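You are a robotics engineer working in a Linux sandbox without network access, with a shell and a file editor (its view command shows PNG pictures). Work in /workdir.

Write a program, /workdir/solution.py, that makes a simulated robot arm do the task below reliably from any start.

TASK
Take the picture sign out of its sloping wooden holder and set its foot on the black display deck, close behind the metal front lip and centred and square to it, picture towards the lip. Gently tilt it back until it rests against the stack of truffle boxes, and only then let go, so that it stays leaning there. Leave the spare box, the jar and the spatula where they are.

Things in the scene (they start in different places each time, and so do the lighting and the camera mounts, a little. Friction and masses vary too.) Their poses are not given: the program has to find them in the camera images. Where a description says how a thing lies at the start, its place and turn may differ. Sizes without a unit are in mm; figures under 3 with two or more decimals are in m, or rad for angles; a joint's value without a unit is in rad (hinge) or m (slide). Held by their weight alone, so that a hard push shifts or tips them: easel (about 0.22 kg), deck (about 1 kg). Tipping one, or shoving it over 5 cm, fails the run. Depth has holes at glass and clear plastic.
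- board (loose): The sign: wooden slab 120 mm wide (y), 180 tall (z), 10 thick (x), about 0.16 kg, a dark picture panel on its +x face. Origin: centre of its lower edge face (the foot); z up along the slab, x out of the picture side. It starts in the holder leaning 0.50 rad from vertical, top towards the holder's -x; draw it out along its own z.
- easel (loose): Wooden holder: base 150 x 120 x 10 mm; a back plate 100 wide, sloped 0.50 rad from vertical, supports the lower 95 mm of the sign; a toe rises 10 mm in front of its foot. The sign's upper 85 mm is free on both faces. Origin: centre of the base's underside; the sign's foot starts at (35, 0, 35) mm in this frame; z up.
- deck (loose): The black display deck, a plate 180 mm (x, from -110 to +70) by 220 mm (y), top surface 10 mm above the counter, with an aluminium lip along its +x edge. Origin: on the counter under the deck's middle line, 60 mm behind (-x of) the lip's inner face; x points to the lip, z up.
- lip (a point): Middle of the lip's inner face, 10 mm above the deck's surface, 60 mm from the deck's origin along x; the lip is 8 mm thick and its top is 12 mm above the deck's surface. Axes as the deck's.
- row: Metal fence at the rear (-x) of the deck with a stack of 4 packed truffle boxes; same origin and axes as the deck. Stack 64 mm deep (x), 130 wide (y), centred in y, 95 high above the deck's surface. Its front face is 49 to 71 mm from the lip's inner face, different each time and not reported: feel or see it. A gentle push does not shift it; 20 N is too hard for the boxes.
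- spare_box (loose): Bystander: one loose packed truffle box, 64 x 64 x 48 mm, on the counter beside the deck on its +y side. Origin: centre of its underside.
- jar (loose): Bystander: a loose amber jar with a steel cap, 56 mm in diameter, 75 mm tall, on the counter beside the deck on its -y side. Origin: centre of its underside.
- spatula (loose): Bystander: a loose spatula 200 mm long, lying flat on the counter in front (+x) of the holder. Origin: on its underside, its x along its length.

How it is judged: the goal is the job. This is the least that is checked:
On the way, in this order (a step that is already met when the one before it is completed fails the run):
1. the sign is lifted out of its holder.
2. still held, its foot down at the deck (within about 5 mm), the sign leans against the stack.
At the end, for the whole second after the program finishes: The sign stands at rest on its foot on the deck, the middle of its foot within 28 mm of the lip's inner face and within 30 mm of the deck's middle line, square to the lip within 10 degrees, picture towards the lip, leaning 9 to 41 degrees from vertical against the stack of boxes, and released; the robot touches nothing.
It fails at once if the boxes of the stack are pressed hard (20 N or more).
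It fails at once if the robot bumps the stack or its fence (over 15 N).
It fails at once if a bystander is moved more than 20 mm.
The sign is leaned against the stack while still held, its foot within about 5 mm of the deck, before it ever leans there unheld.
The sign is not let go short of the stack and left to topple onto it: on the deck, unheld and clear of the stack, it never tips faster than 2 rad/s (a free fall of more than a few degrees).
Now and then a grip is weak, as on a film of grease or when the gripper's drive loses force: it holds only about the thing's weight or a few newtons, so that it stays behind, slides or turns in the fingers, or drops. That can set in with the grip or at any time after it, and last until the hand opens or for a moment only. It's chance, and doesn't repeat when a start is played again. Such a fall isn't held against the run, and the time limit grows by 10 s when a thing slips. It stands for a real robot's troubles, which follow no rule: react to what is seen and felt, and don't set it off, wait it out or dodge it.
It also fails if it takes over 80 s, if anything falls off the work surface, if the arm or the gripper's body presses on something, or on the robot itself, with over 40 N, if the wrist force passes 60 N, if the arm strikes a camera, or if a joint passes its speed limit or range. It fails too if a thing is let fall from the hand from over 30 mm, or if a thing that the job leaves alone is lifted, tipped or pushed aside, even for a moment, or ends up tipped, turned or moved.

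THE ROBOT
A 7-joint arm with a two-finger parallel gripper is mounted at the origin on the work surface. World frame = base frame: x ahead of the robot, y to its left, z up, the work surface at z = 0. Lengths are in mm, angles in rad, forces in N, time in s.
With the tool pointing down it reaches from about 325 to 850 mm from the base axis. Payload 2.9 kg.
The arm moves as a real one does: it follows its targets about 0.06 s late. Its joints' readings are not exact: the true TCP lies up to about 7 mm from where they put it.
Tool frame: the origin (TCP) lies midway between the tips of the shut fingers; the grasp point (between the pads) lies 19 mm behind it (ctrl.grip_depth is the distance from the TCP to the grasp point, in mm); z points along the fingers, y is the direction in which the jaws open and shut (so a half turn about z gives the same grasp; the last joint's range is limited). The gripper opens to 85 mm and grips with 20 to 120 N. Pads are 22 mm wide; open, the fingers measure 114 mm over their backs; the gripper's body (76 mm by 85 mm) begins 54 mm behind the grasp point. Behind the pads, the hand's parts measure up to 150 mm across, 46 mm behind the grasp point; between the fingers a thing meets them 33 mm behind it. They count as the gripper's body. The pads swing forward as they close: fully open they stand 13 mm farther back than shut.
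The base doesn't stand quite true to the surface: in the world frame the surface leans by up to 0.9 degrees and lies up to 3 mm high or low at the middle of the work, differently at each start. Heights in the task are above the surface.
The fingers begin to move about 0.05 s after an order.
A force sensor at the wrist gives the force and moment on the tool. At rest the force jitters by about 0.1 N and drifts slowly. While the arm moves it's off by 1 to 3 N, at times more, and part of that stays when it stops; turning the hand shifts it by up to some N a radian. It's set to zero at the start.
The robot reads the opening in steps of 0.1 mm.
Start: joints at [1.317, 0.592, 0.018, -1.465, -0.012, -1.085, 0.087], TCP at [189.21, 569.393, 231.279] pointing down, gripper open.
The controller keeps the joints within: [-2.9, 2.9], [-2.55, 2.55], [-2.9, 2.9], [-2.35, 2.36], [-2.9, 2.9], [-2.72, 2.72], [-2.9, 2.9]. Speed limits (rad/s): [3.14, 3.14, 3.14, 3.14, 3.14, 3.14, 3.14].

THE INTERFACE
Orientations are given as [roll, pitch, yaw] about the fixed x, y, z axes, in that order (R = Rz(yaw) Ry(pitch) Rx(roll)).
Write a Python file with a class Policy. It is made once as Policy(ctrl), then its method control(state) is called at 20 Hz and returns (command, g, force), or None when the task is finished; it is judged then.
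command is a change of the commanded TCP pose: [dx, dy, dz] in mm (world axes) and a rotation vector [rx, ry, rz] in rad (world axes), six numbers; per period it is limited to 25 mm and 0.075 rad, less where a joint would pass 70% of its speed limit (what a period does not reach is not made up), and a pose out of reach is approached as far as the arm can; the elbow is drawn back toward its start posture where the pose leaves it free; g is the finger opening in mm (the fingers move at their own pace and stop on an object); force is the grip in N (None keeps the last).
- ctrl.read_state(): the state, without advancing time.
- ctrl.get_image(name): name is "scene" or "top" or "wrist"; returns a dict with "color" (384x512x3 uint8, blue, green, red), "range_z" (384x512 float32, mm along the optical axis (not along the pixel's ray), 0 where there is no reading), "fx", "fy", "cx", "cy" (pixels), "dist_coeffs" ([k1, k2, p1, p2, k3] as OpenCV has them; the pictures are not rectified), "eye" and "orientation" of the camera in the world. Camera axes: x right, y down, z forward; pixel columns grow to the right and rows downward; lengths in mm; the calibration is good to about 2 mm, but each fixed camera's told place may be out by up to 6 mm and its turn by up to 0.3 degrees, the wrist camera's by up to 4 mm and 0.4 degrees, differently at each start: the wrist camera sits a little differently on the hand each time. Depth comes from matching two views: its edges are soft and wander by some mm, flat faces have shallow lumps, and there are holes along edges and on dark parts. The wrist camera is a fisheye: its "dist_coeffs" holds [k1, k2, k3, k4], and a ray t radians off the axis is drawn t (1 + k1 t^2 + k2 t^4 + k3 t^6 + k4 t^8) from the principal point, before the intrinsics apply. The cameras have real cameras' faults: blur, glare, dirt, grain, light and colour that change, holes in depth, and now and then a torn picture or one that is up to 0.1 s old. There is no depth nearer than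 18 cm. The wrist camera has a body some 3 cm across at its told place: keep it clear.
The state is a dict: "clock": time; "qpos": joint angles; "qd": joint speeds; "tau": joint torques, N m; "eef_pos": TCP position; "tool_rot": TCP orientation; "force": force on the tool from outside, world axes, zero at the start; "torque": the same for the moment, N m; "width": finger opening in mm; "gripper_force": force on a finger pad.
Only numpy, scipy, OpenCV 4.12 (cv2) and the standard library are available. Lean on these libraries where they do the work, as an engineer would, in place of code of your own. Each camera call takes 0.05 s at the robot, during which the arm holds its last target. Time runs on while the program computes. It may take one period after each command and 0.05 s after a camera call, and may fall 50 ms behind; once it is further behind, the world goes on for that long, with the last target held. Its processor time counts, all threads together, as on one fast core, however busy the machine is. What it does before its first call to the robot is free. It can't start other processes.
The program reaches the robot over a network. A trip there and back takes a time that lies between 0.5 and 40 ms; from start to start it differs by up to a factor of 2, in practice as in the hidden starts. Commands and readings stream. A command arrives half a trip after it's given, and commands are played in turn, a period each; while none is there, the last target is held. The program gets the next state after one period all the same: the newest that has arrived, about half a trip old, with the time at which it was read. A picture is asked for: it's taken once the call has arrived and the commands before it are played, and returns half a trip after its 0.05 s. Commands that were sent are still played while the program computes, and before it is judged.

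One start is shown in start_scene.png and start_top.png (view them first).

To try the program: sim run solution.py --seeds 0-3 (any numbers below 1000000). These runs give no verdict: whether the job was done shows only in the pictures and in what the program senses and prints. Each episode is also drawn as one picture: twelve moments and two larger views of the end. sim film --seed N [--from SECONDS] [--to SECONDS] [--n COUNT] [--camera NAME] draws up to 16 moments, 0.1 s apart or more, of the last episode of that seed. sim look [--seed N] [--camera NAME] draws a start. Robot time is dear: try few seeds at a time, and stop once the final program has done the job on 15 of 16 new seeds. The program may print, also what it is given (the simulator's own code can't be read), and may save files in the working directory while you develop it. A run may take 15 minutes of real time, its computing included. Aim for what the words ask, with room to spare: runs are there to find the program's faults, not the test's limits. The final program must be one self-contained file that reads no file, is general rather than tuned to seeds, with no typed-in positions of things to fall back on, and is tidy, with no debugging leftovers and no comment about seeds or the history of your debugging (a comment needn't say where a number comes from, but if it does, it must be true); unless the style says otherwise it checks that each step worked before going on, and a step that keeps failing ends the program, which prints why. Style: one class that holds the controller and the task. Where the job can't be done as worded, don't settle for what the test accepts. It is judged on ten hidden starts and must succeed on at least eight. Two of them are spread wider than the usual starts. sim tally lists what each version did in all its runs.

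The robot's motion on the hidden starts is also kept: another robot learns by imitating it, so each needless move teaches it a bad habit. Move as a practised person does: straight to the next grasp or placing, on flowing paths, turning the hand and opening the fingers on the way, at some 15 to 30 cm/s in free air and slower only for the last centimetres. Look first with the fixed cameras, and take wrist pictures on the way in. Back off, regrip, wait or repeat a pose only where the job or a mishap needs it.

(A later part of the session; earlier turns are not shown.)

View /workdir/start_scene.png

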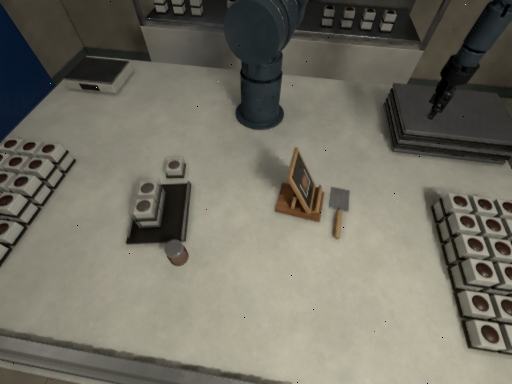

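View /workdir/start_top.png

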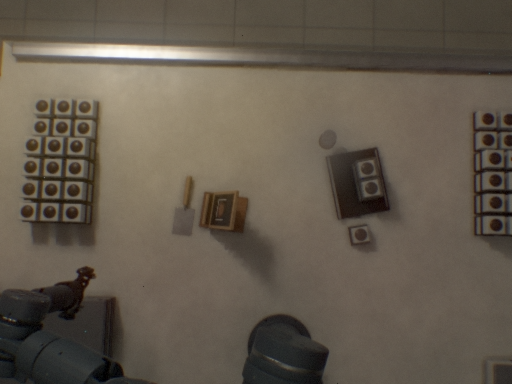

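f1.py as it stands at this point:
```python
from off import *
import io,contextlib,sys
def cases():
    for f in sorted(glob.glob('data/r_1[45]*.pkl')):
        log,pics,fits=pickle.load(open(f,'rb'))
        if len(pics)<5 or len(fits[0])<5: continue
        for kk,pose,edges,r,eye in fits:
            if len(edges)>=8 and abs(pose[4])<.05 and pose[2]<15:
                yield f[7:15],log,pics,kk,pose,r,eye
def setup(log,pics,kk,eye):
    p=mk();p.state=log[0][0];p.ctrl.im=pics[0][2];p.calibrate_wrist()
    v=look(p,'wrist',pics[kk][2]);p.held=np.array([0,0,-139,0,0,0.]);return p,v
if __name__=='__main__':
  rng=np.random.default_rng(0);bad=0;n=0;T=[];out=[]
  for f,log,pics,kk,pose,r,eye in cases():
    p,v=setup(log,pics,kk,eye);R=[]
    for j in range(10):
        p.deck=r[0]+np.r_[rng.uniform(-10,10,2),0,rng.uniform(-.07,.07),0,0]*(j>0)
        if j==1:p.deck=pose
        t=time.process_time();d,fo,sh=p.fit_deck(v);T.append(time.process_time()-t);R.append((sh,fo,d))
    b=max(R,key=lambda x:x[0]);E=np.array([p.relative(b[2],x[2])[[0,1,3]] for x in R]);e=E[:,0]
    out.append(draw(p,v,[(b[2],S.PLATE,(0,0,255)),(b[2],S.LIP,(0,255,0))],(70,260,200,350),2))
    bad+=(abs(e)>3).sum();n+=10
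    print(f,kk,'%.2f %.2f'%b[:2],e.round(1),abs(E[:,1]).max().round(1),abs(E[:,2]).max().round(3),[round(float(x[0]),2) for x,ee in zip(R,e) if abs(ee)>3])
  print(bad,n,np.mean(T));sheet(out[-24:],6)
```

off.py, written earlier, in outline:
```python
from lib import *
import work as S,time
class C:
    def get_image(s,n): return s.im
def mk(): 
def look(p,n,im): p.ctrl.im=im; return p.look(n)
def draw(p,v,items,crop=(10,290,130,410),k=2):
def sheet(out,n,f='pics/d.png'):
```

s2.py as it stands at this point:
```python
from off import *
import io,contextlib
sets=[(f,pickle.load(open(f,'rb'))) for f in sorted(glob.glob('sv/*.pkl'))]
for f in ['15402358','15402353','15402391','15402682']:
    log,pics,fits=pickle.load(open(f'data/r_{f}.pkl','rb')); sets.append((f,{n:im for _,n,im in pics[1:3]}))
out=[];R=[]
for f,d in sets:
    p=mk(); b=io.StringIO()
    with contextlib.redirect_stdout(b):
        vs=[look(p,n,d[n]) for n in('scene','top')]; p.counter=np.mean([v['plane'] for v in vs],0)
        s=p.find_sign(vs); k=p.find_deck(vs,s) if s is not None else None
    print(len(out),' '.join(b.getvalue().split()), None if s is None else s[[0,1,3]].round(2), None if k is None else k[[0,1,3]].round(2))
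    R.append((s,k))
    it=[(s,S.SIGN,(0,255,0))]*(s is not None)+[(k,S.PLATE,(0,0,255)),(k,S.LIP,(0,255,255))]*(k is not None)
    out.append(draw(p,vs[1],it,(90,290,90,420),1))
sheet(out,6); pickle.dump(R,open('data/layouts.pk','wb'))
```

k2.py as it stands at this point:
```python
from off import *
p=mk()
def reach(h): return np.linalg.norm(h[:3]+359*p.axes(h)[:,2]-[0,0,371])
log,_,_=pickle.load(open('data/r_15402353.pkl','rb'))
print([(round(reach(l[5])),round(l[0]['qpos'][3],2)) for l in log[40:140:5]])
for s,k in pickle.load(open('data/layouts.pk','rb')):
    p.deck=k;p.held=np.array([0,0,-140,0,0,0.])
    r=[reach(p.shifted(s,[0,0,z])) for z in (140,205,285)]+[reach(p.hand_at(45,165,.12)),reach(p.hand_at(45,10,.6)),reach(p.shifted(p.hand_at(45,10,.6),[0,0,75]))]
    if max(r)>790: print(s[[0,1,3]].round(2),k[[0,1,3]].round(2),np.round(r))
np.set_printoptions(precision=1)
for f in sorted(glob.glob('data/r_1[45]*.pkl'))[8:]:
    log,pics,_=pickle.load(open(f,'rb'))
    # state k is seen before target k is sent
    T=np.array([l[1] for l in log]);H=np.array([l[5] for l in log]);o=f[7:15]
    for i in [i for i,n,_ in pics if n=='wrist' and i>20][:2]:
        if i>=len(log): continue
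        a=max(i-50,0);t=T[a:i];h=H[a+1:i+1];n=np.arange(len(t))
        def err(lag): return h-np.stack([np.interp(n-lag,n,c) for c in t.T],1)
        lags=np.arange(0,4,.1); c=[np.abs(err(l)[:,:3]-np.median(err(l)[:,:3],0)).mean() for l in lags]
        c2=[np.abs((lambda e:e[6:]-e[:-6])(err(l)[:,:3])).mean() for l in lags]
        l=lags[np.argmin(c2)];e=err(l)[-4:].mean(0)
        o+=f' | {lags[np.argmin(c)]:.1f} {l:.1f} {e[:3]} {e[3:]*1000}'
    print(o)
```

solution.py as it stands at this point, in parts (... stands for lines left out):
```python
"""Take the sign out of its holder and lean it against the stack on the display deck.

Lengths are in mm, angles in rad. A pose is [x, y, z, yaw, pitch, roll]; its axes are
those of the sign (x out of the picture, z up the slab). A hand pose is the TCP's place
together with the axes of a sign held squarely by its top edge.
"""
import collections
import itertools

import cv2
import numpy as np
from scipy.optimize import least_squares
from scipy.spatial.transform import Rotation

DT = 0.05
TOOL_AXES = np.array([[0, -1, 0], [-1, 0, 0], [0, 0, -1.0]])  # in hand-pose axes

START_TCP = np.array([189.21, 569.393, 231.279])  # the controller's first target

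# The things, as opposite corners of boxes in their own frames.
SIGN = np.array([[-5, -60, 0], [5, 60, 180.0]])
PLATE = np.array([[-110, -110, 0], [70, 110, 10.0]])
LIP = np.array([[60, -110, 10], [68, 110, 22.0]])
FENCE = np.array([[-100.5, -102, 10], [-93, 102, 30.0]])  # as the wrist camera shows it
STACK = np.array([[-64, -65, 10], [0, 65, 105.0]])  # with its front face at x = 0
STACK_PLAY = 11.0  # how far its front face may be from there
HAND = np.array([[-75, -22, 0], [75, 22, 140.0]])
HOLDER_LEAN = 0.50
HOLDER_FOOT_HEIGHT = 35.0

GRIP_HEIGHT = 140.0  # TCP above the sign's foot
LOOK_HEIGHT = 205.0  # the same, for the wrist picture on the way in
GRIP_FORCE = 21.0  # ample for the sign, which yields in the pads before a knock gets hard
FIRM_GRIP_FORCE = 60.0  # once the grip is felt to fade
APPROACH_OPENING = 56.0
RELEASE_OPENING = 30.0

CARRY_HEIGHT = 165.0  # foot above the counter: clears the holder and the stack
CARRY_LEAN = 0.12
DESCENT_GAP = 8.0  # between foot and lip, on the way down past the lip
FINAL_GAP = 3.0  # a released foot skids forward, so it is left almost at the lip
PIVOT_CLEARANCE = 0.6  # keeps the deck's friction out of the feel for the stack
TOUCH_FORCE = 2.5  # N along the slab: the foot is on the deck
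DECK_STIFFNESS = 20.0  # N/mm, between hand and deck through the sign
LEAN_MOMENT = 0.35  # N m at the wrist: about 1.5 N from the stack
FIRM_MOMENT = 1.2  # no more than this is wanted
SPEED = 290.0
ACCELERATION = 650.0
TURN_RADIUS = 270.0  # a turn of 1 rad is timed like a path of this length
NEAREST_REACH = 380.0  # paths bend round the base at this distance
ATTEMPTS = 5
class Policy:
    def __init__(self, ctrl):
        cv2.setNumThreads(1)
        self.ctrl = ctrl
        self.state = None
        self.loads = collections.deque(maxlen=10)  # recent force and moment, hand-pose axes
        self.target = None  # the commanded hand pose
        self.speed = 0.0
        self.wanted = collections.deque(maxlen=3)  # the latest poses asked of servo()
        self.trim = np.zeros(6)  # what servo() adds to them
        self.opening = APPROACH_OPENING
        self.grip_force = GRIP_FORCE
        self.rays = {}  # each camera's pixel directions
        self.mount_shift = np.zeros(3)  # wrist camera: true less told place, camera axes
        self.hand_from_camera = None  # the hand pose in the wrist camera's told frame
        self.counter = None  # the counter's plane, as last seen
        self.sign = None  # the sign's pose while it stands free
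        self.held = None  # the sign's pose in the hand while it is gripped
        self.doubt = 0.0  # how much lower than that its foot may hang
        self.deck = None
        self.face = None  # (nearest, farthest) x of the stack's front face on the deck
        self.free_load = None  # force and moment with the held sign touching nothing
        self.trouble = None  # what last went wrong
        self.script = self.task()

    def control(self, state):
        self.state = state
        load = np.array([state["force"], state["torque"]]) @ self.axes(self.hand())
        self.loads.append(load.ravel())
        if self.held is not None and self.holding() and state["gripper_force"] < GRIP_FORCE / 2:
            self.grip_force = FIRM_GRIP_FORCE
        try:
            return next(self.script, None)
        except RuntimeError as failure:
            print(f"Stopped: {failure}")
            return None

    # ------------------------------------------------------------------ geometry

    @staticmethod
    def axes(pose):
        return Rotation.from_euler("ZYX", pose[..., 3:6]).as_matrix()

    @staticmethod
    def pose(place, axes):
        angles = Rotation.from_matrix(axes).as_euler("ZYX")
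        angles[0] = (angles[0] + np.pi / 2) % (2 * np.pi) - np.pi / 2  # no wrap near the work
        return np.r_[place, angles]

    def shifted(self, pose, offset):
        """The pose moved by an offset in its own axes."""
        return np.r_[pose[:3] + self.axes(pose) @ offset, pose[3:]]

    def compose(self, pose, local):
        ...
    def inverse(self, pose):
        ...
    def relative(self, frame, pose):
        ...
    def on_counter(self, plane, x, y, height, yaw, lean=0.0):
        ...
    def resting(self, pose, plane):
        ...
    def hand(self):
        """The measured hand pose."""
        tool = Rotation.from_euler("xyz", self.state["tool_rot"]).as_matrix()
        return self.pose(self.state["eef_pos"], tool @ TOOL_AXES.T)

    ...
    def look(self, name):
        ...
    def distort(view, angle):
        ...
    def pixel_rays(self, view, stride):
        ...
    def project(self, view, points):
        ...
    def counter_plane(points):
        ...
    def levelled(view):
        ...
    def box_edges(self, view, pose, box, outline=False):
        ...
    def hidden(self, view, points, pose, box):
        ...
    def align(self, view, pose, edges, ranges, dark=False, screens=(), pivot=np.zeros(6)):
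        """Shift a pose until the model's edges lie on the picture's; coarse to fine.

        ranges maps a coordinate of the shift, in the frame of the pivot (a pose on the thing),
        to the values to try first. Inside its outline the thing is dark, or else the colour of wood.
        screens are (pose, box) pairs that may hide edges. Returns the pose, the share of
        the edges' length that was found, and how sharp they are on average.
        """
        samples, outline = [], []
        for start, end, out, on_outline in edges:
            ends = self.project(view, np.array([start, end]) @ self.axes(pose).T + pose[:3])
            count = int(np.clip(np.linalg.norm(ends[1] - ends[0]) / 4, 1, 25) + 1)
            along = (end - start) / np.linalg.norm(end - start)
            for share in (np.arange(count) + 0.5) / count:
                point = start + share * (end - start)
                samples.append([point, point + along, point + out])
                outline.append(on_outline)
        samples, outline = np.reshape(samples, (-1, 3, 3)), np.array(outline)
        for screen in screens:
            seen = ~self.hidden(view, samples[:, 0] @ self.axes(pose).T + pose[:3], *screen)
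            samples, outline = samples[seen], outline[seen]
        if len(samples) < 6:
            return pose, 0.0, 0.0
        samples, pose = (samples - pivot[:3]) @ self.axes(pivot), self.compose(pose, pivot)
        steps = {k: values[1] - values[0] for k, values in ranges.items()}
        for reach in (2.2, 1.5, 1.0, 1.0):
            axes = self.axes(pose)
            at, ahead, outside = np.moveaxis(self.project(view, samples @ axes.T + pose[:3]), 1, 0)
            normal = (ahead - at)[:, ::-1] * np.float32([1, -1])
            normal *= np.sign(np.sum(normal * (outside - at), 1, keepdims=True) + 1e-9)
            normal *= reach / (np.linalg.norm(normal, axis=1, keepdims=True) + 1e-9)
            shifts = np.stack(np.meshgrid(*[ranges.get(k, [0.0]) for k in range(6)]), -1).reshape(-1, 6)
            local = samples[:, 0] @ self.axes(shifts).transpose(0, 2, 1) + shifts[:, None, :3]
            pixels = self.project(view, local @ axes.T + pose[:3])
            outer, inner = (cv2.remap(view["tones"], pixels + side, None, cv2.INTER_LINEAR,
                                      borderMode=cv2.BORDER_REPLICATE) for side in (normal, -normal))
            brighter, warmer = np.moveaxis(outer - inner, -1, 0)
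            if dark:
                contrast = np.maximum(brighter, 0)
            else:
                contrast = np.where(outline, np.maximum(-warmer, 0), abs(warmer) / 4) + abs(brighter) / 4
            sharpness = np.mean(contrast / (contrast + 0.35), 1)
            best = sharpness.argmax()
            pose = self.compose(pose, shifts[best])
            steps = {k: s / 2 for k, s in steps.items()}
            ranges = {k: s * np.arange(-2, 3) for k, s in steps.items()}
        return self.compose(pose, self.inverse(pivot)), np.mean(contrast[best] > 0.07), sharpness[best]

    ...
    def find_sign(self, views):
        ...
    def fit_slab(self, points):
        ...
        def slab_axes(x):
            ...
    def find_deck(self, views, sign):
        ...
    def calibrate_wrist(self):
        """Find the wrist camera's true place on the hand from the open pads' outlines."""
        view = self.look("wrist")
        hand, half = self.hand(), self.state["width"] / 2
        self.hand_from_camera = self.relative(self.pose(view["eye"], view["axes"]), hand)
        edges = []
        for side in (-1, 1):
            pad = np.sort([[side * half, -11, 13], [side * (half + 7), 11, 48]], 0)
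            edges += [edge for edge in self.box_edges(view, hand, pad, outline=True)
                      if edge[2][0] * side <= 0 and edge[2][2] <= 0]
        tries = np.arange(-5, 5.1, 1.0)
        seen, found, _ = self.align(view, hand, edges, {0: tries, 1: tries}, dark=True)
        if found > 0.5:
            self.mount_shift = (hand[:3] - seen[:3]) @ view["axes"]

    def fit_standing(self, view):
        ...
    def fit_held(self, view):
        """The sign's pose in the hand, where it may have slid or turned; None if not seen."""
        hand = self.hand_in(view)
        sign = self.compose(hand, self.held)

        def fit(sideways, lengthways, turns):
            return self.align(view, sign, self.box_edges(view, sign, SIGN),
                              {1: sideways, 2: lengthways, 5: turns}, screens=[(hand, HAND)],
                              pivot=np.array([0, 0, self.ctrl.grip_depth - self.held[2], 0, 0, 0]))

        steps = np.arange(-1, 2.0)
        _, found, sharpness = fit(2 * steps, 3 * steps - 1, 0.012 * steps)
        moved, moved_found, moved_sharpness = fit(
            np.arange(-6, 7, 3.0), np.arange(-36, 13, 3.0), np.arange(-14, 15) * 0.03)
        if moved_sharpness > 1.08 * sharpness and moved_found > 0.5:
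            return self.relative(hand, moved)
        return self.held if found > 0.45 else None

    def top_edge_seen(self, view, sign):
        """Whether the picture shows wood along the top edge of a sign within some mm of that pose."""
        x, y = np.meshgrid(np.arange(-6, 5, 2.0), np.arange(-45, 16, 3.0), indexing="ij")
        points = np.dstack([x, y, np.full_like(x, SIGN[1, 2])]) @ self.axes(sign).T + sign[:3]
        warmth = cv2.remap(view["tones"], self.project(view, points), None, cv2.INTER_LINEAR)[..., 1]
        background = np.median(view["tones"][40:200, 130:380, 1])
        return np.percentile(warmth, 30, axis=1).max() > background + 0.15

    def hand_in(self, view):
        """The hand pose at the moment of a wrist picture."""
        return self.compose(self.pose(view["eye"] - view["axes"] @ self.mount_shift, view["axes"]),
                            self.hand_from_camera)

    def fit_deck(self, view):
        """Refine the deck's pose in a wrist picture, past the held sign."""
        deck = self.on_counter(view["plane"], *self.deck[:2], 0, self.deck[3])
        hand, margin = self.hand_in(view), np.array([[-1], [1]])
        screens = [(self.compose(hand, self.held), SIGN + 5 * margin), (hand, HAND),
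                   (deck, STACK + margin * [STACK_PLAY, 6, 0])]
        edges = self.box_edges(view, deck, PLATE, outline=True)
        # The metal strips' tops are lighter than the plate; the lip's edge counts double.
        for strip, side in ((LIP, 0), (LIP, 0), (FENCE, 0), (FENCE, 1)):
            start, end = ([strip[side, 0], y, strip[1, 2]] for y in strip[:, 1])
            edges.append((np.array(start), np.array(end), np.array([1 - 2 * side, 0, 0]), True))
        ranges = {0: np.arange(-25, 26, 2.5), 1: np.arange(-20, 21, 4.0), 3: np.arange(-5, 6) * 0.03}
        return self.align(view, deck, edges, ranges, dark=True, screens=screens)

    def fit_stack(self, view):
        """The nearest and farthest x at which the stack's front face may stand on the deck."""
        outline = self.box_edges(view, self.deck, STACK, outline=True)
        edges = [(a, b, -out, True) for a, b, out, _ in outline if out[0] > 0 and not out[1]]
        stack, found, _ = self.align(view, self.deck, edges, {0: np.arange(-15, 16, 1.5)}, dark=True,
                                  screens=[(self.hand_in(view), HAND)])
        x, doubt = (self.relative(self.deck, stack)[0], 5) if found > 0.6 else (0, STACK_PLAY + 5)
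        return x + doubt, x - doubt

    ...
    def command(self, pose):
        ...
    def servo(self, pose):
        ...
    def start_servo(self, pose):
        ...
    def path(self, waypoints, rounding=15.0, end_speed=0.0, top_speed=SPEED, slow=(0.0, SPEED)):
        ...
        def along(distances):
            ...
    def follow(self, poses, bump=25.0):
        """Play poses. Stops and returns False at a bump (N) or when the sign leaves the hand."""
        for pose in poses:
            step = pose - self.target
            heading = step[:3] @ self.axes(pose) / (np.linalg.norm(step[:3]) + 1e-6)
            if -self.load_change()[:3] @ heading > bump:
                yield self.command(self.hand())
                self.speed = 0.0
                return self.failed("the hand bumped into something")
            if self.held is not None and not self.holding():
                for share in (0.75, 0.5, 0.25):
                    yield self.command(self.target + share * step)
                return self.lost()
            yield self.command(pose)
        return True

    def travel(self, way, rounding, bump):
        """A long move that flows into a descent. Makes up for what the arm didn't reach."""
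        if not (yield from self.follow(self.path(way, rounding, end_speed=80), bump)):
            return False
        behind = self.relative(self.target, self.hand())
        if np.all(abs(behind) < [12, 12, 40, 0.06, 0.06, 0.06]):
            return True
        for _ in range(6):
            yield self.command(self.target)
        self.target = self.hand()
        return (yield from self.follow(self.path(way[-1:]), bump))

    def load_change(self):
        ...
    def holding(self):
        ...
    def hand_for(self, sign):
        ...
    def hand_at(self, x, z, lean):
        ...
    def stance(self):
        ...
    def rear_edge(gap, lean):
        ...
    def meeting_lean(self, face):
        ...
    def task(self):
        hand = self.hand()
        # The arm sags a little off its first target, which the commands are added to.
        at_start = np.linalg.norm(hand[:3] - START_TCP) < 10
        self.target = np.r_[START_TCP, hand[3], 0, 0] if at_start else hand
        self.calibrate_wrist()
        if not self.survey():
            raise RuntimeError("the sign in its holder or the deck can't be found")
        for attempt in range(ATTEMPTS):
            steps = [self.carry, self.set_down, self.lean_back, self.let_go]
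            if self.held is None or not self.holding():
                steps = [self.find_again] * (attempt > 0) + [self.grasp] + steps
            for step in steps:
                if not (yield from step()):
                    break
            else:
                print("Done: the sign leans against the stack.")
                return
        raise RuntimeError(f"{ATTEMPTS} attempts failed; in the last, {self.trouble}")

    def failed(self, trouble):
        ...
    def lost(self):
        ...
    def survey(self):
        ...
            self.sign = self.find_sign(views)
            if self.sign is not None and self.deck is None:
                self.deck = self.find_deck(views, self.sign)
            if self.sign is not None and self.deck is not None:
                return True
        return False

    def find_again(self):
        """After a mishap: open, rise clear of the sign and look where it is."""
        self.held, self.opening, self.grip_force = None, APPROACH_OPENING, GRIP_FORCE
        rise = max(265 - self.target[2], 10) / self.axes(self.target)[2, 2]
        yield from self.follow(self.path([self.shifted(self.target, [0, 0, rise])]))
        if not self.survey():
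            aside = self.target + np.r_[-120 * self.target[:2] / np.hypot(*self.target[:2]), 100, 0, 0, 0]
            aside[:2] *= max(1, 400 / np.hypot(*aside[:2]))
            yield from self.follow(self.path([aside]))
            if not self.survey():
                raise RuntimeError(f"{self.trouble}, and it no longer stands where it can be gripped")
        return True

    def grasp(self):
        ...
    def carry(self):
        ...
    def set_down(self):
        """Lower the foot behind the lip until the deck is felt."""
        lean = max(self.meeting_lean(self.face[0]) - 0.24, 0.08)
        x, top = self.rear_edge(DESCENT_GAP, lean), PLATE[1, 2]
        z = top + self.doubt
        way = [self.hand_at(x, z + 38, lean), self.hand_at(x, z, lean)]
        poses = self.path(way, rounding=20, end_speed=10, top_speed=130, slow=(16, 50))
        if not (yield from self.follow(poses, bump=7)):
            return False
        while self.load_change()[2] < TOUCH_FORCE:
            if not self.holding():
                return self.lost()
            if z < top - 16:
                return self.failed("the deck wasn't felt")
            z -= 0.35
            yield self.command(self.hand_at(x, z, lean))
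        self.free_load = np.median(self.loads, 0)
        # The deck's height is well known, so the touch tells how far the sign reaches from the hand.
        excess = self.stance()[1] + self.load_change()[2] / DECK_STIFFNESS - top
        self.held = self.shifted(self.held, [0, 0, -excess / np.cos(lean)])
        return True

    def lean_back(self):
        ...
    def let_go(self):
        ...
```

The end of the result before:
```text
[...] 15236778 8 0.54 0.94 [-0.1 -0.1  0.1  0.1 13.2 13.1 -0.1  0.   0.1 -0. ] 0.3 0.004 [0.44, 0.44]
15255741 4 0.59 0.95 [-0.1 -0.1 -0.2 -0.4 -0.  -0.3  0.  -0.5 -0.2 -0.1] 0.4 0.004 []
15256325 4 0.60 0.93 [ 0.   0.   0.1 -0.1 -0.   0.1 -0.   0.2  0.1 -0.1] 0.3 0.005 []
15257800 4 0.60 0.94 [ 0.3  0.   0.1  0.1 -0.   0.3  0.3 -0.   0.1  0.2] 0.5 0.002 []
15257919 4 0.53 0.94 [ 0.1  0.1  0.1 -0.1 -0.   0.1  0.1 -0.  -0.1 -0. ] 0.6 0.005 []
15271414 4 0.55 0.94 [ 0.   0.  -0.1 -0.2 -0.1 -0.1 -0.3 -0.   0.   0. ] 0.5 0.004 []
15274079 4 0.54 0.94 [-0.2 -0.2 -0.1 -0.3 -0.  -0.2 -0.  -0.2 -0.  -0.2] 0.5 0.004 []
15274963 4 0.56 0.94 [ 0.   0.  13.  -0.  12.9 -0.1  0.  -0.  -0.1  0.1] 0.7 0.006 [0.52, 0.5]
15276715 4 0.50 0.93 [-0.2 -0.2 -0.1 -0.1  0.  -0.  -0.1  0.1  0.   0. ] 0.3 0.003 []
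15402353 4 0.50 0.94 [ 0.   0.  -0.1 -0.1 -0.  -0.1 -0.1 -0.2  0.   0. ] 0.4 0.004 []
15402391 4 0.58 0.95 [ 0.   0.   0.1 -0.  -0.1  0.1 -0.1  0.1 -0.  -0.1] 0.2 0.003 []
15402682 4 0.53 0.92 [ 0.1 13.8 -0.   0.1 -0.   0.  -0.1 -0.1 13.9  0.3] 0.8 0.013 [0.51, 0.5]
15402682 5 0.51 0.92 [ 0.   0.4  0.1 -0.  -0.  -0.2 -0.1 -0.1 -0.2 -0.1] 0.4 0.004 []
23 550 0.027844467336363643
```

```bash
cd /workdir && cat > f2.py <<'E'
from f1 import *
out=[];seen=set()
for f,log,pics,kk,pose,r,eye in cases():
    if f not in('15274963','15402682','15236778','14758030','15402353','15255741') or f in seen: continue
    seen.add(f);p,v=setup(log,pics,kk,eye);R=[]
    for j in range(12):
        p.deck=p.shifted(r[0],[j-9,0,0]);R.append(p.fit_deck(v))
    d=max(R,key=lambda x:x[2])[0]
    c=draw(p,v,[],(60,230,225,365),4)
    for x,z,col in [(70,10,(0,0,255)),(68,22,(0,255,255)),(60,22,(0,255,0)),(-93,30,(0,255,0)),(-100.5,30,(0,255,255)),(-110,10,(0,0,255))]:
        for y in(-100,-80,-60,-30,0,40):
            u=(p.project(v,p.shifted(d,[x,y,z])[:3])-[225,60]+.5)*4-.5; cv2.circle(c,tuple(int(a) for a in u.round()),1,col,-1)
    out.append(c)
sheet(out,3)
E
python3 f2.py
```

View /workdir/pics/d.png

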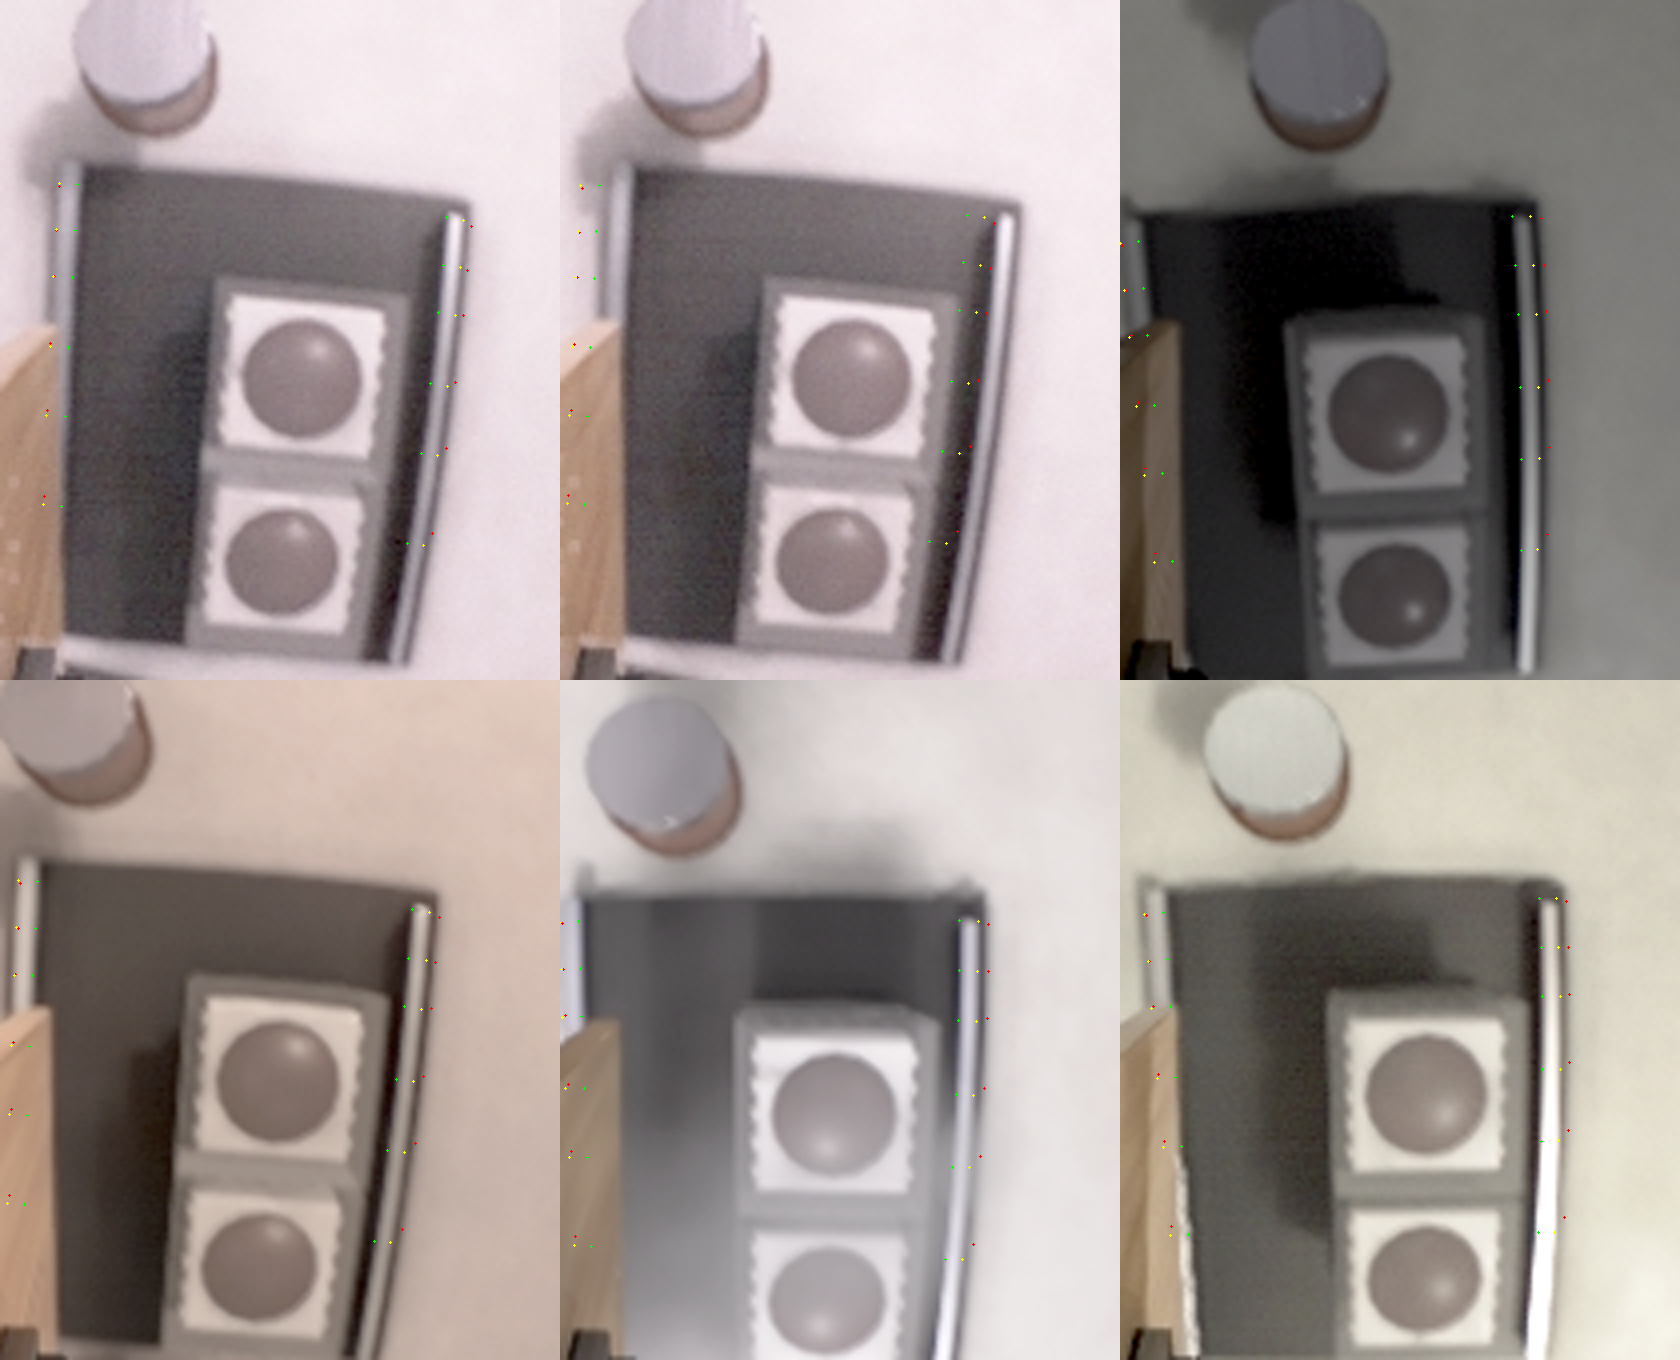

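```bash
cd /workdir && python3 - <<'E'
s=open('work.py').read()
def rep(a,b):
    global s
    assert s.count(a)==1,a
    s=s.replace(a,b)
rep('''        return self.align(view, deck, edges, ranges, dark=True, screens=screens)
''','''        deck, _, _ = self.align(view, deck, edges, ranges, dark=True, screens=screens)

        # Those edges are parallel and can be taken for each other; the bands between them can't.
        slides, score = np.arange(-20, 21.0), 0
        for x, z, lightness in DECK_BANDS:
            band = np.linspace([x, -100, z], [x, 40, z], 29) @ self.axes(deck).T + deck[:3]
            band = band[~np.any([self.hidden(view, band, *screen) for screen in screens], 0)]
            if len(band):
                pixels = self.project(view, band + slides[:, None, None] * self.axes(deck)[:, 0])
                score += lightness * self.tones_at(view, pixels)[..., 0].mean(1)
        print('   bands', slides[np.argmax(score)], (score[20] - score[[7, 33]]).round(2))#D
        deck = self.shifted(deck, [slides[np.argmax(score)], 0, 0])
        ranges = {k: step * np.arange(-2, 3) for k, step in ((0, 1.2), (1, 1.0), (3, 0.008))}
        return self.align(view, deck, edges, ranges, dark=True, screens=screens)
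''')
rep('''STACK = np.array([[-64''','''# Light (+) and dark (-) bands along the deck, as x, z, weight: lip, plate, fence, counter.
DECK_BANDS = [(64, 22, 1), (54, 10, -1), (47, 10, -1), (-88, 30, -1), (-97, 30, 1), (-117, 10, 1)]
STACK = np.array([[-64''')
rep('''            outer, inner = (cv2.remap(view["tones"], pixels + side, None, cv2.INTER_LINEAR,
                                      borderMode=cv2.BORDER_REPLICATE) for side in (normal, -normal))
''','''            outer, inner = (self.tones_at(view, pixels + side) for side in (normal, -normal))
''')
rep('''cv2.remap(view["tones"], self.project(view, points), None, cv2.INTER_LINEAR)[..., 1]''','''self.tones_at(view, self.project(view, points))[..., 1]''')
rep('''    @staticmethod
    def counter_plane''','''    @staticmethod
    def tones_at(view, pixels):
        return cv2.remap(view["tones"], pixels, None, cv2.INTER_LINEAR, borderMode=cv2.BORDER_REPLICATE)

    @staticmethod
    def counter_plane''')
open('work.py','w').write(s)
E
python3 f1.py > o.txt; grep -v bands o.txt | cut -c1-120; grep bands o.txt | awk '{print $2}' | sort -n | uniq -c;  grep -E "bands -?[012]\.0" o.txt | tr -d '[]' | awk '{print $3; print $4}' | sort -n | head -5
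```

```text
14629573 5 0.60 0.93 [-0.2 -0.2  0.  -0.1 -0.5 -0.1 -0.2 -0.  -0.3 -0.1] 0.2 0.005 []
14630228 5 0.57 0.93 [ 0.   0.   0.   0.1 -0.   0.  -0.   0.   0.  -0.1] 0.1 0.001 []
14631923 5 0.57 0.94 [ 0.1 -0.4  0.   0.  -0.   0.1 -0.1  0.   0.  -0.2] 0.1 0.002 []
14632351 5 0.54 0.94 [-0.  -0.3 -0.1 -0.1  0.  -0.1  0.   0.  -0.  -0.1] 0.3 0.004 []
14740954 5 0.57 0.95 [-0.1  0.  -0.1 -0.  -0.  -0.1 -0.   0.1 -0.1 -0. ] 0.3 0.002 []
14741436 5 0.58 0.93 [-0.1 -0.4 -0.4 -0.3 -0.  -0.4 -0.1 -0.3 -0.1 -0.1] 0.2 0.004 []
14743460 5 0.54 0.93 [ 0.1 -0.2  0.1 -0.1 -0.2 -0.2 -0.   0.   0.1  0. ] 0.2 0.003 []
14743460 6 0.54 0.93 [-0.1 -0.2 -0.1 -0.1 -0.2 -0.1 -0.1 -0.1 -0.3  0. ] 0.3 0.003 []
14743460 7 0.54 0.93 [ 0.  -0.3 -0.   0.1  0.  -0.   0.   0.  -0.2 -0.3] 0.1 0.004 []
14743769 5 0.58 0.94 [ 0.   0.   0.   0.1  0.   0.  -0.   0.  -0.  -0.1] 0.3 0.001 []
14758030 5 0.49 0.92 [ 0.1  0.  -0.  -0.8  0.1 -0.   0.1  0.1 -0.4 -0.2] 0.2 0.008 []
14762567 5 0.53 0.94 [-0.1  0.  -0.   0.1 -0.   0.2  0.  -0.1  0.  -0. ] 0.1 0.002 []
14908282 5 0.58 0.94 [-0.  -0.  -0.  -0.   0.   0.  -0.   0.  -0.1  0. ] 0.3 0.002 []
14908282 6 0.57 0.94 [ 0.1 -0.2  0.1  0.1 -0.2 -0.   0.1  0.1 -0.   0. ] 0.3 0.003 []
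14908282 7 0.57 0.94 [-0.  -0.   0.  -0.   0.   0.  -0.1 -0.  -0.   0.1] 0.1 0.001 []
14908282 8 0.57 0.94 [-0.  -0.  -0.   0.1  0.1 -0.   0.1  0.   0.   0.1] 0.3 0.002 []
14908282 9 0.57 0.94 [ 0.  -0.1 -0.   0.   0.1  0.   0.1  0.1  0.1  0. ] 0.2 0.002 []
14908282 10 0.57 0.94 [-0.  -0.  -0.   0.2 -0.1 -0.  -0.  -0.   0.1  0. ] 0.2 0.001 []
14908282 11 0.57 0.94 [ 0.1 -0.1 -0.   0.1  0.1  0.  -0.  -0.   0.1 -0.1] 0.2 0.002 []
14908282 12 0.57 0.94 [-0.1 -0.3 -0.1 -0.  -0.  -0.1 -0.  -0.1 -0.1 -0.1] 0.3 0.004 []
14908282 13 0.57 0.94 [-0.1 -0.1 -0.1  0.  -0.1  0.   0.  -0.1 -0.  -0.1] 0.1 0.001 []
14908282 14 0.57 0.94 [ 0.   0.  -0.   0.1  0.  -0.1 -0.   0.1  0.  -0. ] 0.3 0.001 []
14908282 15 0.57 0.94 [-0.  -0.  -0.   0.   0.1  0.  -0.  -0.1 -0.1  0.1] 0.1 0.002 []
14908282 16 0.57 0.94 [-0.1 -0.1 -0.  -0.1 -0.  -0.1 -0.  -0.1 -0.  -0.1] 0.3 0.002 []
14933251 5 0.57 0.94 [-0.1 -0.1 -0.5  0.  -0.1 -0.  -0.  -0.  -0.1 -0.1] 0.2 0.005 []
14933251 6 0.64 1.00 [ 0.1  0.1  0.   0.1  0.1 -0.  -0.1  0.1 -0.1 -0.6] 0.3 0.004 []
14933251 7 0.63 1.00 [-0.  -0.  -0.1 -0.1  0.  -0.3  0.1 -0.2 -0.4  0.1] 0.1 0.004 []
14933251 8 0.64 1.00 [-0.   0.   0.1 -0.1 -0.  -0.5  0.  -0.  -0.1 -0.1] 0.3 0.006 []
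14933251 9 0.63 1.00 [-0.   0.   0.  -0.3 -0.   0.  -0.3 -0.2 -0.1 -0.2] 0.3 0.002 []
14933251 10 0.64 1.00 [ 0.   0.  -0.1  0.1 -0.  -0.1  0.  -0.1 -0.1 -0.1] 0.2 0.003 []
14933251 11 0.63 1.00 [ 0.   0.  -0.   0.   0.2  0.1 -0.1  0.1 -0.   0. ] 0.3 0.002 []
14933251 12 0.63 1.00 [ 0.  -0.  -0.1 -0.1 -0.3 -0.1 -0.2  0.   0.   0. ] 0.2 0.002 []
14933251 13 0.63 1.00 [ 0.   0.1 -0.1 -0.1  0.   0.   0.1 -0.1  0.1 -0. ] 0.2 0.002 []
14933251 14 0.63 1.00 [ 0.   0.  -0.  -0.3  0.   0.1 -0.2  0.  -0.   0.1] 0.2 0.003 []
14949133 5 0.57 0.92 [-0.  -0.2 -0.4 -0.   0.  -0.3 -0.2 -0.6  0.  -0.5] 0.3 0.006 []
14973307 5 0.53 0.94 [ 0.1  0.1  0.  -0.1  0.1  0.   0.1  0.1  0.   0.2] 0.1 0.003 []
14973307 6 0.52 0.94 [-0.  -0.   0.1 -0.   0.   0.   0.  -0.2  0.1 -0. ] 0.2 0.003 []
15062620 7 0.57 0.94 [-0.  -0.  -0.  -0.  -0.1  0.  -0.  -0.  -0.   0. ] 0.2 0.002 []
15082387 7 0.58 0.94 [ 0.   0.   0.1 -0.1  0.  -0.8 -0.9  0.  -0.  -0.1] 0.4 0.008 []
15106343 4 0.52 0.94 [-0.1  0.1 -0.   0.   0.   0.   0.1  0.2  0.2 -0.1] 0.1 0.002 []
15106343 8 0.52 0.94 [-0.  -0.   0.1  0.1  0.   0.1  0.1  0.1 -0.  -0. ] 0.1 0.001 []
15236778 4 0.50 0.92 [-0.   0.  -0.8 -0.   0.1 -0.7 -0.6 -0.1 -1.1  0. ] 0.5 0.01 []
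15236778 8 0.54 0.94 [-0.   0.  -0.1 -0.  -0.6 -0.5 -0.  -0.1 -0.1 -0.1] 0.1 0.003 []
15255741 4 0.58 0.94 [ 0.   0.1  0.1  0.1  0.1  0.  -0.   0.1  0.1 -0.1] 0.2 0.002 []
15256325 4 0.60 0.93 [-0.1 -0.1 -0.8 -0.3 -0.2 -0.  -0.1 -0.  -0.3 -0. ] 0.3 0.01 []
15257800 4 0.60 0.94 [0.2 0.3 0.1 0.1 0.1 0.2 0.1 0.2 0.  0.1] 0.3 0.004 []
15257919 4 0.53 0.94 [ 0.  -0.2 -0.1 -0.  -0.1 -0.1 -0.  -0.1 -0.1 -0.1] 0.2 0.002 []
15271414 4 0.54 0.93 [ 0.1 -0.   0.   0.1  0.   0.1 -0.   0.1  0.   0. ] 0.2 0.001 []
15274079 4 0.54 0.93 [-0.   0.1  0.1 -0.1 -0.1 -0.  -0.3  0.   0.1  0.1] 0.1 0.003 []
15274963 4 0.56 0.93 [-0.   0.1 -0.1  0.  -0.4  0.1  0.1  0.1  0.   0.1] 0.2 0.004 []
15276715 4 0.50 0.93 [ 0.1  0.1 -0.4 -0.1 -0.  -0.  -0.1 -0.4 -0.   0. ] 0.2 0.005 []
15402353 4 0.51 0.89 [-0.6  0.  -0.5 -0.4 -0.3 -0.5 -0.4 -0.5 -0.3 -0.4] 0.2 0.008 []
15402391 4 0.58 0.95 [-0.1 -0.4  0.1 -0.   0.   0.1 -0.2  0.1 -0.  -0.2] 0.3 0.001 []
15402682 4 0.52 0.92 [-0.  -0.1 -0.1  0.1  0.1 -0.1 -0.1 -0.   0.   0. ] 0.2 0.002 []
15402682 5 0.56 0.92 [ 0.1  0.4  0.   0.2  0.4 -0.3 -0.2 -0.  -0.   0.2] 0.4 0.004 []
0 550 0.03733788704363642
      1 -15.0
      6 -14.0
     16 -13.0
    133 -1.0
    358 0.0
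     36 1.0
0.23
0.73
0.75
0.76
0.78
```

```bash
cd /workdir && python3 - <<'E'
s=open('work.py').read()
def rep(a,b,n=1):
    global s
    assert s.count(a)==n,a
    s=s.replace(a,b)
rep('''together with the axes of a sign held squarely by its top edge.
''','''together with the axes of a sign held by its top edge as planned.
''')
rep('''TOOL_AXES = np.array([[0, -1, 0], [-1, 0, 0], [0, 0, -1.0]])  # in hand-pose axes

START_TCP = np.array([189.21, 569.393, 231.279])  # the controller's first target
''','''TOOL_AXES = np.array([[0, -1, 0], [-1, 0, 0], [0, 0, -1.0]])  # in hand-pose axes, unslanted

# The arm.
START_TCP = np.array([189.21, 569.393, 231.279])  # the controller's first target
SHOULDER = np.array([0, 0, 371.0])
WRIST_TO_TCP = 359.0
EASY_REACH = 815.0  # from shoulder to wrist, with the elbow still bent
STRAINED_ELBOW = 0.4  # with a straighter elbow or a faster joint, commands are cut short
STRAINED_SPEED = 2.0
''')
rep('''        self.speed = 0.0
        self.wanted''','''        self.speed = 0.0
        self.strained = False  # whether the arm may have fallen short of that pose
        self.slant = np.zeros(6)  # the gripper's turn from the hand pose, in the slab's plane
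        self.wanted''')
rep('''        self.loads.append(load.ravel())
''','''        self.loads.append(load.ravel())
        if abs(state["qpos"][3]) < STRAINED_ELBOW or np.abs(state["qd"]).max() > STRAINED_SPEED:
            self.strained = True
''')
rep('''tool @ TOOL_AXES.T)''','''tool @ (self.axes(self.slant) @ TOOL_AXES).T)''')
rep('''        hand = self.hand_in(view)
        sign = self.compose(hand, self.held)

        def fit(''','''        hand = self.hand_in(view)
        sign = self.compose(hand, self.held)

        def fit(''')
rep('''turns}, screens=[(hand, HAND)],''','''turns}, screens=[self.gripper_in(view)],''')
rep('''    def hand_in(self, view):
        """The hand pose at the moment of a wrist picture."""
        return self.compose(self.pose(view["eye"] - view["axes"] @ self.mount_shift, view["axes"]),
                            self.hand_from_camera)
''','''    def gripper_in(self, view):
        """The gripper's pose at the moment of a wrist picture, and its box."""
        told = self.pose(view["eye"] - view["axes"] @ self.mount_shift, view["axes"])
        return self.compose(told, self.gripper_from_camera), GRIPPER

    def hand_in(self, view):
        return self.compose(self.gripper_in(view)[0], -self.slant)
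''')
rep("self.hand_from_camera = None  # the hand pose in","self.gripper_from_camera = None  # the gripper's pose in")
rep("self.hand_from_camera = self","self.gripper_from_camera = self")
rep("HAND = np.array","GRIPPER = np.array")
rep('''        hand, margin = self.hand_in(view), np.array([[-1], [1]])
        screens = [(self.compose(hand, self.held), SIGN + 5 * margin), (hand, HAND),
''','''        sign, margin = self.compose(self.hand_in(view), self.held), np.array([[-1], [1]])
        screens = [(sign, SIGN + 5 * margin), self.gripper_in(view),
''')
rep("screens=[(self.hand_in(view), HAND)])","screens=[self.gripper_in(view)])")
rep('''                yield self.command(self.hand())
                self.speed = 0.0
                return''','''                clear = self.shifted(self.hand(), -8 * heading)
                for _ in range(self.loads.maxlen):
                    yield self.command(clear)
                return''')
rep('''        if np.all(abs(behind) < [12, 12, 40, 0.06, 0.06, 0.06]):
            return True
        for _ in range(6):
            yield self.command(self.target)
        self.target = self.hand()
        return (yield from self.follow(self.path(way[-1:]), bump))
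''','''        if not self.strained and np.all(abs(behind) < [12, 12, 40, 0.06, 0.06, 0.06]):
            return True
        print('   resync', self.strained)#D
        for _ in range(6):
            yield self.command(self.target)
        self.target, self.strained = self.hand(), False
        if np.linalg.norm((way[-1] - self.target)[:3]) < 15:
            return True
        return (yield from self.follow(self.path(way[-1:]), bump))
''')
rep('''        for attempt in range(ATTEMPTS):
''','''        self.choose_slant()
        for attempt in range(ATTEMPTS):
''')
rep('''    def find_again(self):''','''    def choose_slant(self):
        """Slant the gripper along the slab, if need be, to keep the wrist within easy reach."""
        leaning = self.compose(self.deck, np.array([*LIP[0] * [1, 0, 1], 0, -0.6, 0]))
        farthest = [self.shifted(self.sign, [0, 0, LOOK_HEIGHT + 65]),
                    self.shifted(leaning, [0, 0, LOOK_HEIGHT])]

        def strain(slant):
            wrists = [self.shifted(self.compose(hand, slant), [0, 0, WRIST_TO_TCP])[:3] for hand in farthest]
            return max(np.linalg.norm(wrists - SHOULDER, axis=1).max(), EASY_REACH), abs(slant[5])

        self.slant = min(np.outer(np.linspace(-MAX_SLANT, MAX_SLANT, 13), np.eye(6)[5]), key=strain)
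        self.target = self.compose(self.target, -self.slant)
        print('   slant', self.slant[5].round(2), strain(self.slant)[0])#D

    def find_again(self):''')
rep('''APPROACH_OPENING = 56.0
''','''MAX_SLANT = 0.3
APPROACH_OPENING = 56.0
''')
rep("slow=(16, 50))","slow=(20, 50))")
open('work.py','w').write(s)
E
cat > f3.py <<'E'
from off import *
import io,contextlib
rng=np.random.default_rng(0)
for s,k in pickle.load(open('data/layouts.pk','rb')):
    p=mk();p.sign=s;p.deck=k;p.target=np.array([189,569,231,2.8,0,0.]);b=io.StringIO()
    with contextlib.redirect_stdout(b): p.choose_slant()
    if p.slant[5]: print(b.getvalue().strip(),end=';')
print()
for f in sorted(glob.glob('data/r_1[45]*.pkl'))[8:]:
    log,pics,fits=pickle.load(open(f,'rb'))
    if len(fits)<2 or len(fits[0])<5: continue
    kk,pose,edges,r,eye=fits[1]
    p=mk();p.state=log[0][0];p.ctrl.im=pics[0][2];p.calibrate_wrist();v=look(p,'wrist',pics[kk][2]);p.counter=v['plane'];R=[]
    for j in range(12):
        p.sign=r[0]+np.r_[rng.uniform(-12,12,2),0,rng.uniform(-.06,.06),0,0]
        d,fo,sh=p.fit_standing(v);R.append(p.relative(r[0],p.shifted(d,[0,0,160]))-[0,0,160,0,0,0])
    print(f[7:15],np.abs(R).max(0).round(2),round(fo,2),p.mount_shift.round(1))
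print(p.inverse(p.gripper_from_camera))
E
python3 f3.py
```

```text
slant -0.1 815.0;slant -0.05 815.0;slant -0.05 815.0;slant -0.05 815.0;slant -0.15 815.0;slant -0.05 815.0;slant -0.3 823.8368179917092;slant -0.3 844.5502409564854;
14629573 [0.2  0.36 0.12 0.   0.   0.  ] 0.66 [-0.3  3.4  1. ]
14630228 [0.08 0.3  0.14 0.   0.   0.  ] 0.85 [ 2.  -0.2 -0.1]
14631923 [0.17 1.26 0.12 0.   0.   0.  ] 0.73 [0.5 1.6 0.5]
14632351 [0.13 0.57 0.18 0.   0.   0.  ] 0.57 [-0.2 -0.2 -0.1]
14740954 [0.2  0.85 0.37 0.01 0.   0.  ] 0.61 [1.1 1.2 0.4]
14741436 [0.22 0.61 0.12 0.01 0.   0.  ] 0.62 [-1.1 -0.2 -0.1]
14743460 [0.21 0.66 0.21 0.   0.   0.  ] 0.77 [-0.2 -2.  -0.6]
14743769 [0.22 1.08 0.17 0.01 0.   0.  ] 0.67 [ 3.1 -1.6 -0.5]
14758030 [0.12 0.61 0.23 0.   0.   0.  ] 0.72 [-0.1 -1.9 -0.6]
14762567 [0.17 0.81 0.1  0.   0.   0.  ] 0.86 [4.6 0.7 0.2]
14908282 [0.21 0.36 0.16 0.01 0.   0.  ] 0.68 [ 3.1 -1.6 -0.5]
14933251 [0.19 0.58 0.29 0.01 0.   0.  ] 0.62 [1.1 1.2 0.4]
14949133 [0.16 0.36 0.09 0.   0.   0.  ] 0.6 [-1.1 -0.2 -0.1]
14973307 [0.11 0.71 0.06 0.   0.   0.  ] 0.87 [4.6 0.7 0.2]
15062620 [0.24 1.15 0.14 0.01 0.   0.  ] 0.65 [ 3.1 -1.6 -0.5]
15082387 [0.2  1.02 0.4  0.   0.   0.  ] 0.62 [1.1 1.2 0.4]
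15106343 [0.11 0.8  0.06 0.   0.   0.  ] 0.85 [4.6 0.7 0.2]
15236778 [0.16 0.5  0.22 0.   0.   0.  ] 0.7 [-0.1 -1.9 -0.6]
15255741 [0.21 0.41 0.24 0.   0.   0.  ] 0.79 [ 0.8 -0.6 -0.2]
15256325 [0.13 0.41 0.15 0.   0.   0.  ] 0.75 [ 0.1 -1.1 -0.3]
15257800 [0.08 0.7  0.05 0.   0.   0.  ] 0.86 [0.7 0.8 0.3]
15257919 [0.15 0.96 0.12 0.   0.   0.  ] 0.82 [ 0.5 -0.7 -0.2]
15271414 [0.14 0.36 0.19 0.   0.   0.  ] 0.64 [3.6 3.4 1. ]
15274079 [0.22 0.53 0.35 0.   0.   0.  ] 0.62 [-1.8  0.6  0.2]
15274963 [0.24 0.79 0.17 0.01 0.   0.  ] 0.78 [ 3.3 -2.  -0.6]
15276715 [0.24 0.42 0.14 0.   0.   0.  ] 0.59 [ 1.8 -3.1 -0.9]
15402353 [0.14 0.79 0.11 0.   0.   0.  ] 0.65 [ 1.4 -2.5 -0.8]
15402391 [0.19 0.63 0.1  0.   0.   0.  ] 0.64 [-0.3  0.2  0.1]
15402682 [0.17 0.75 0.46 0.01 0.   0.  ] 0.55 [ 0.5 -1.9 -0.6]
[-21.923 -74.29  141.023   3.142  -0.      2.849]
```

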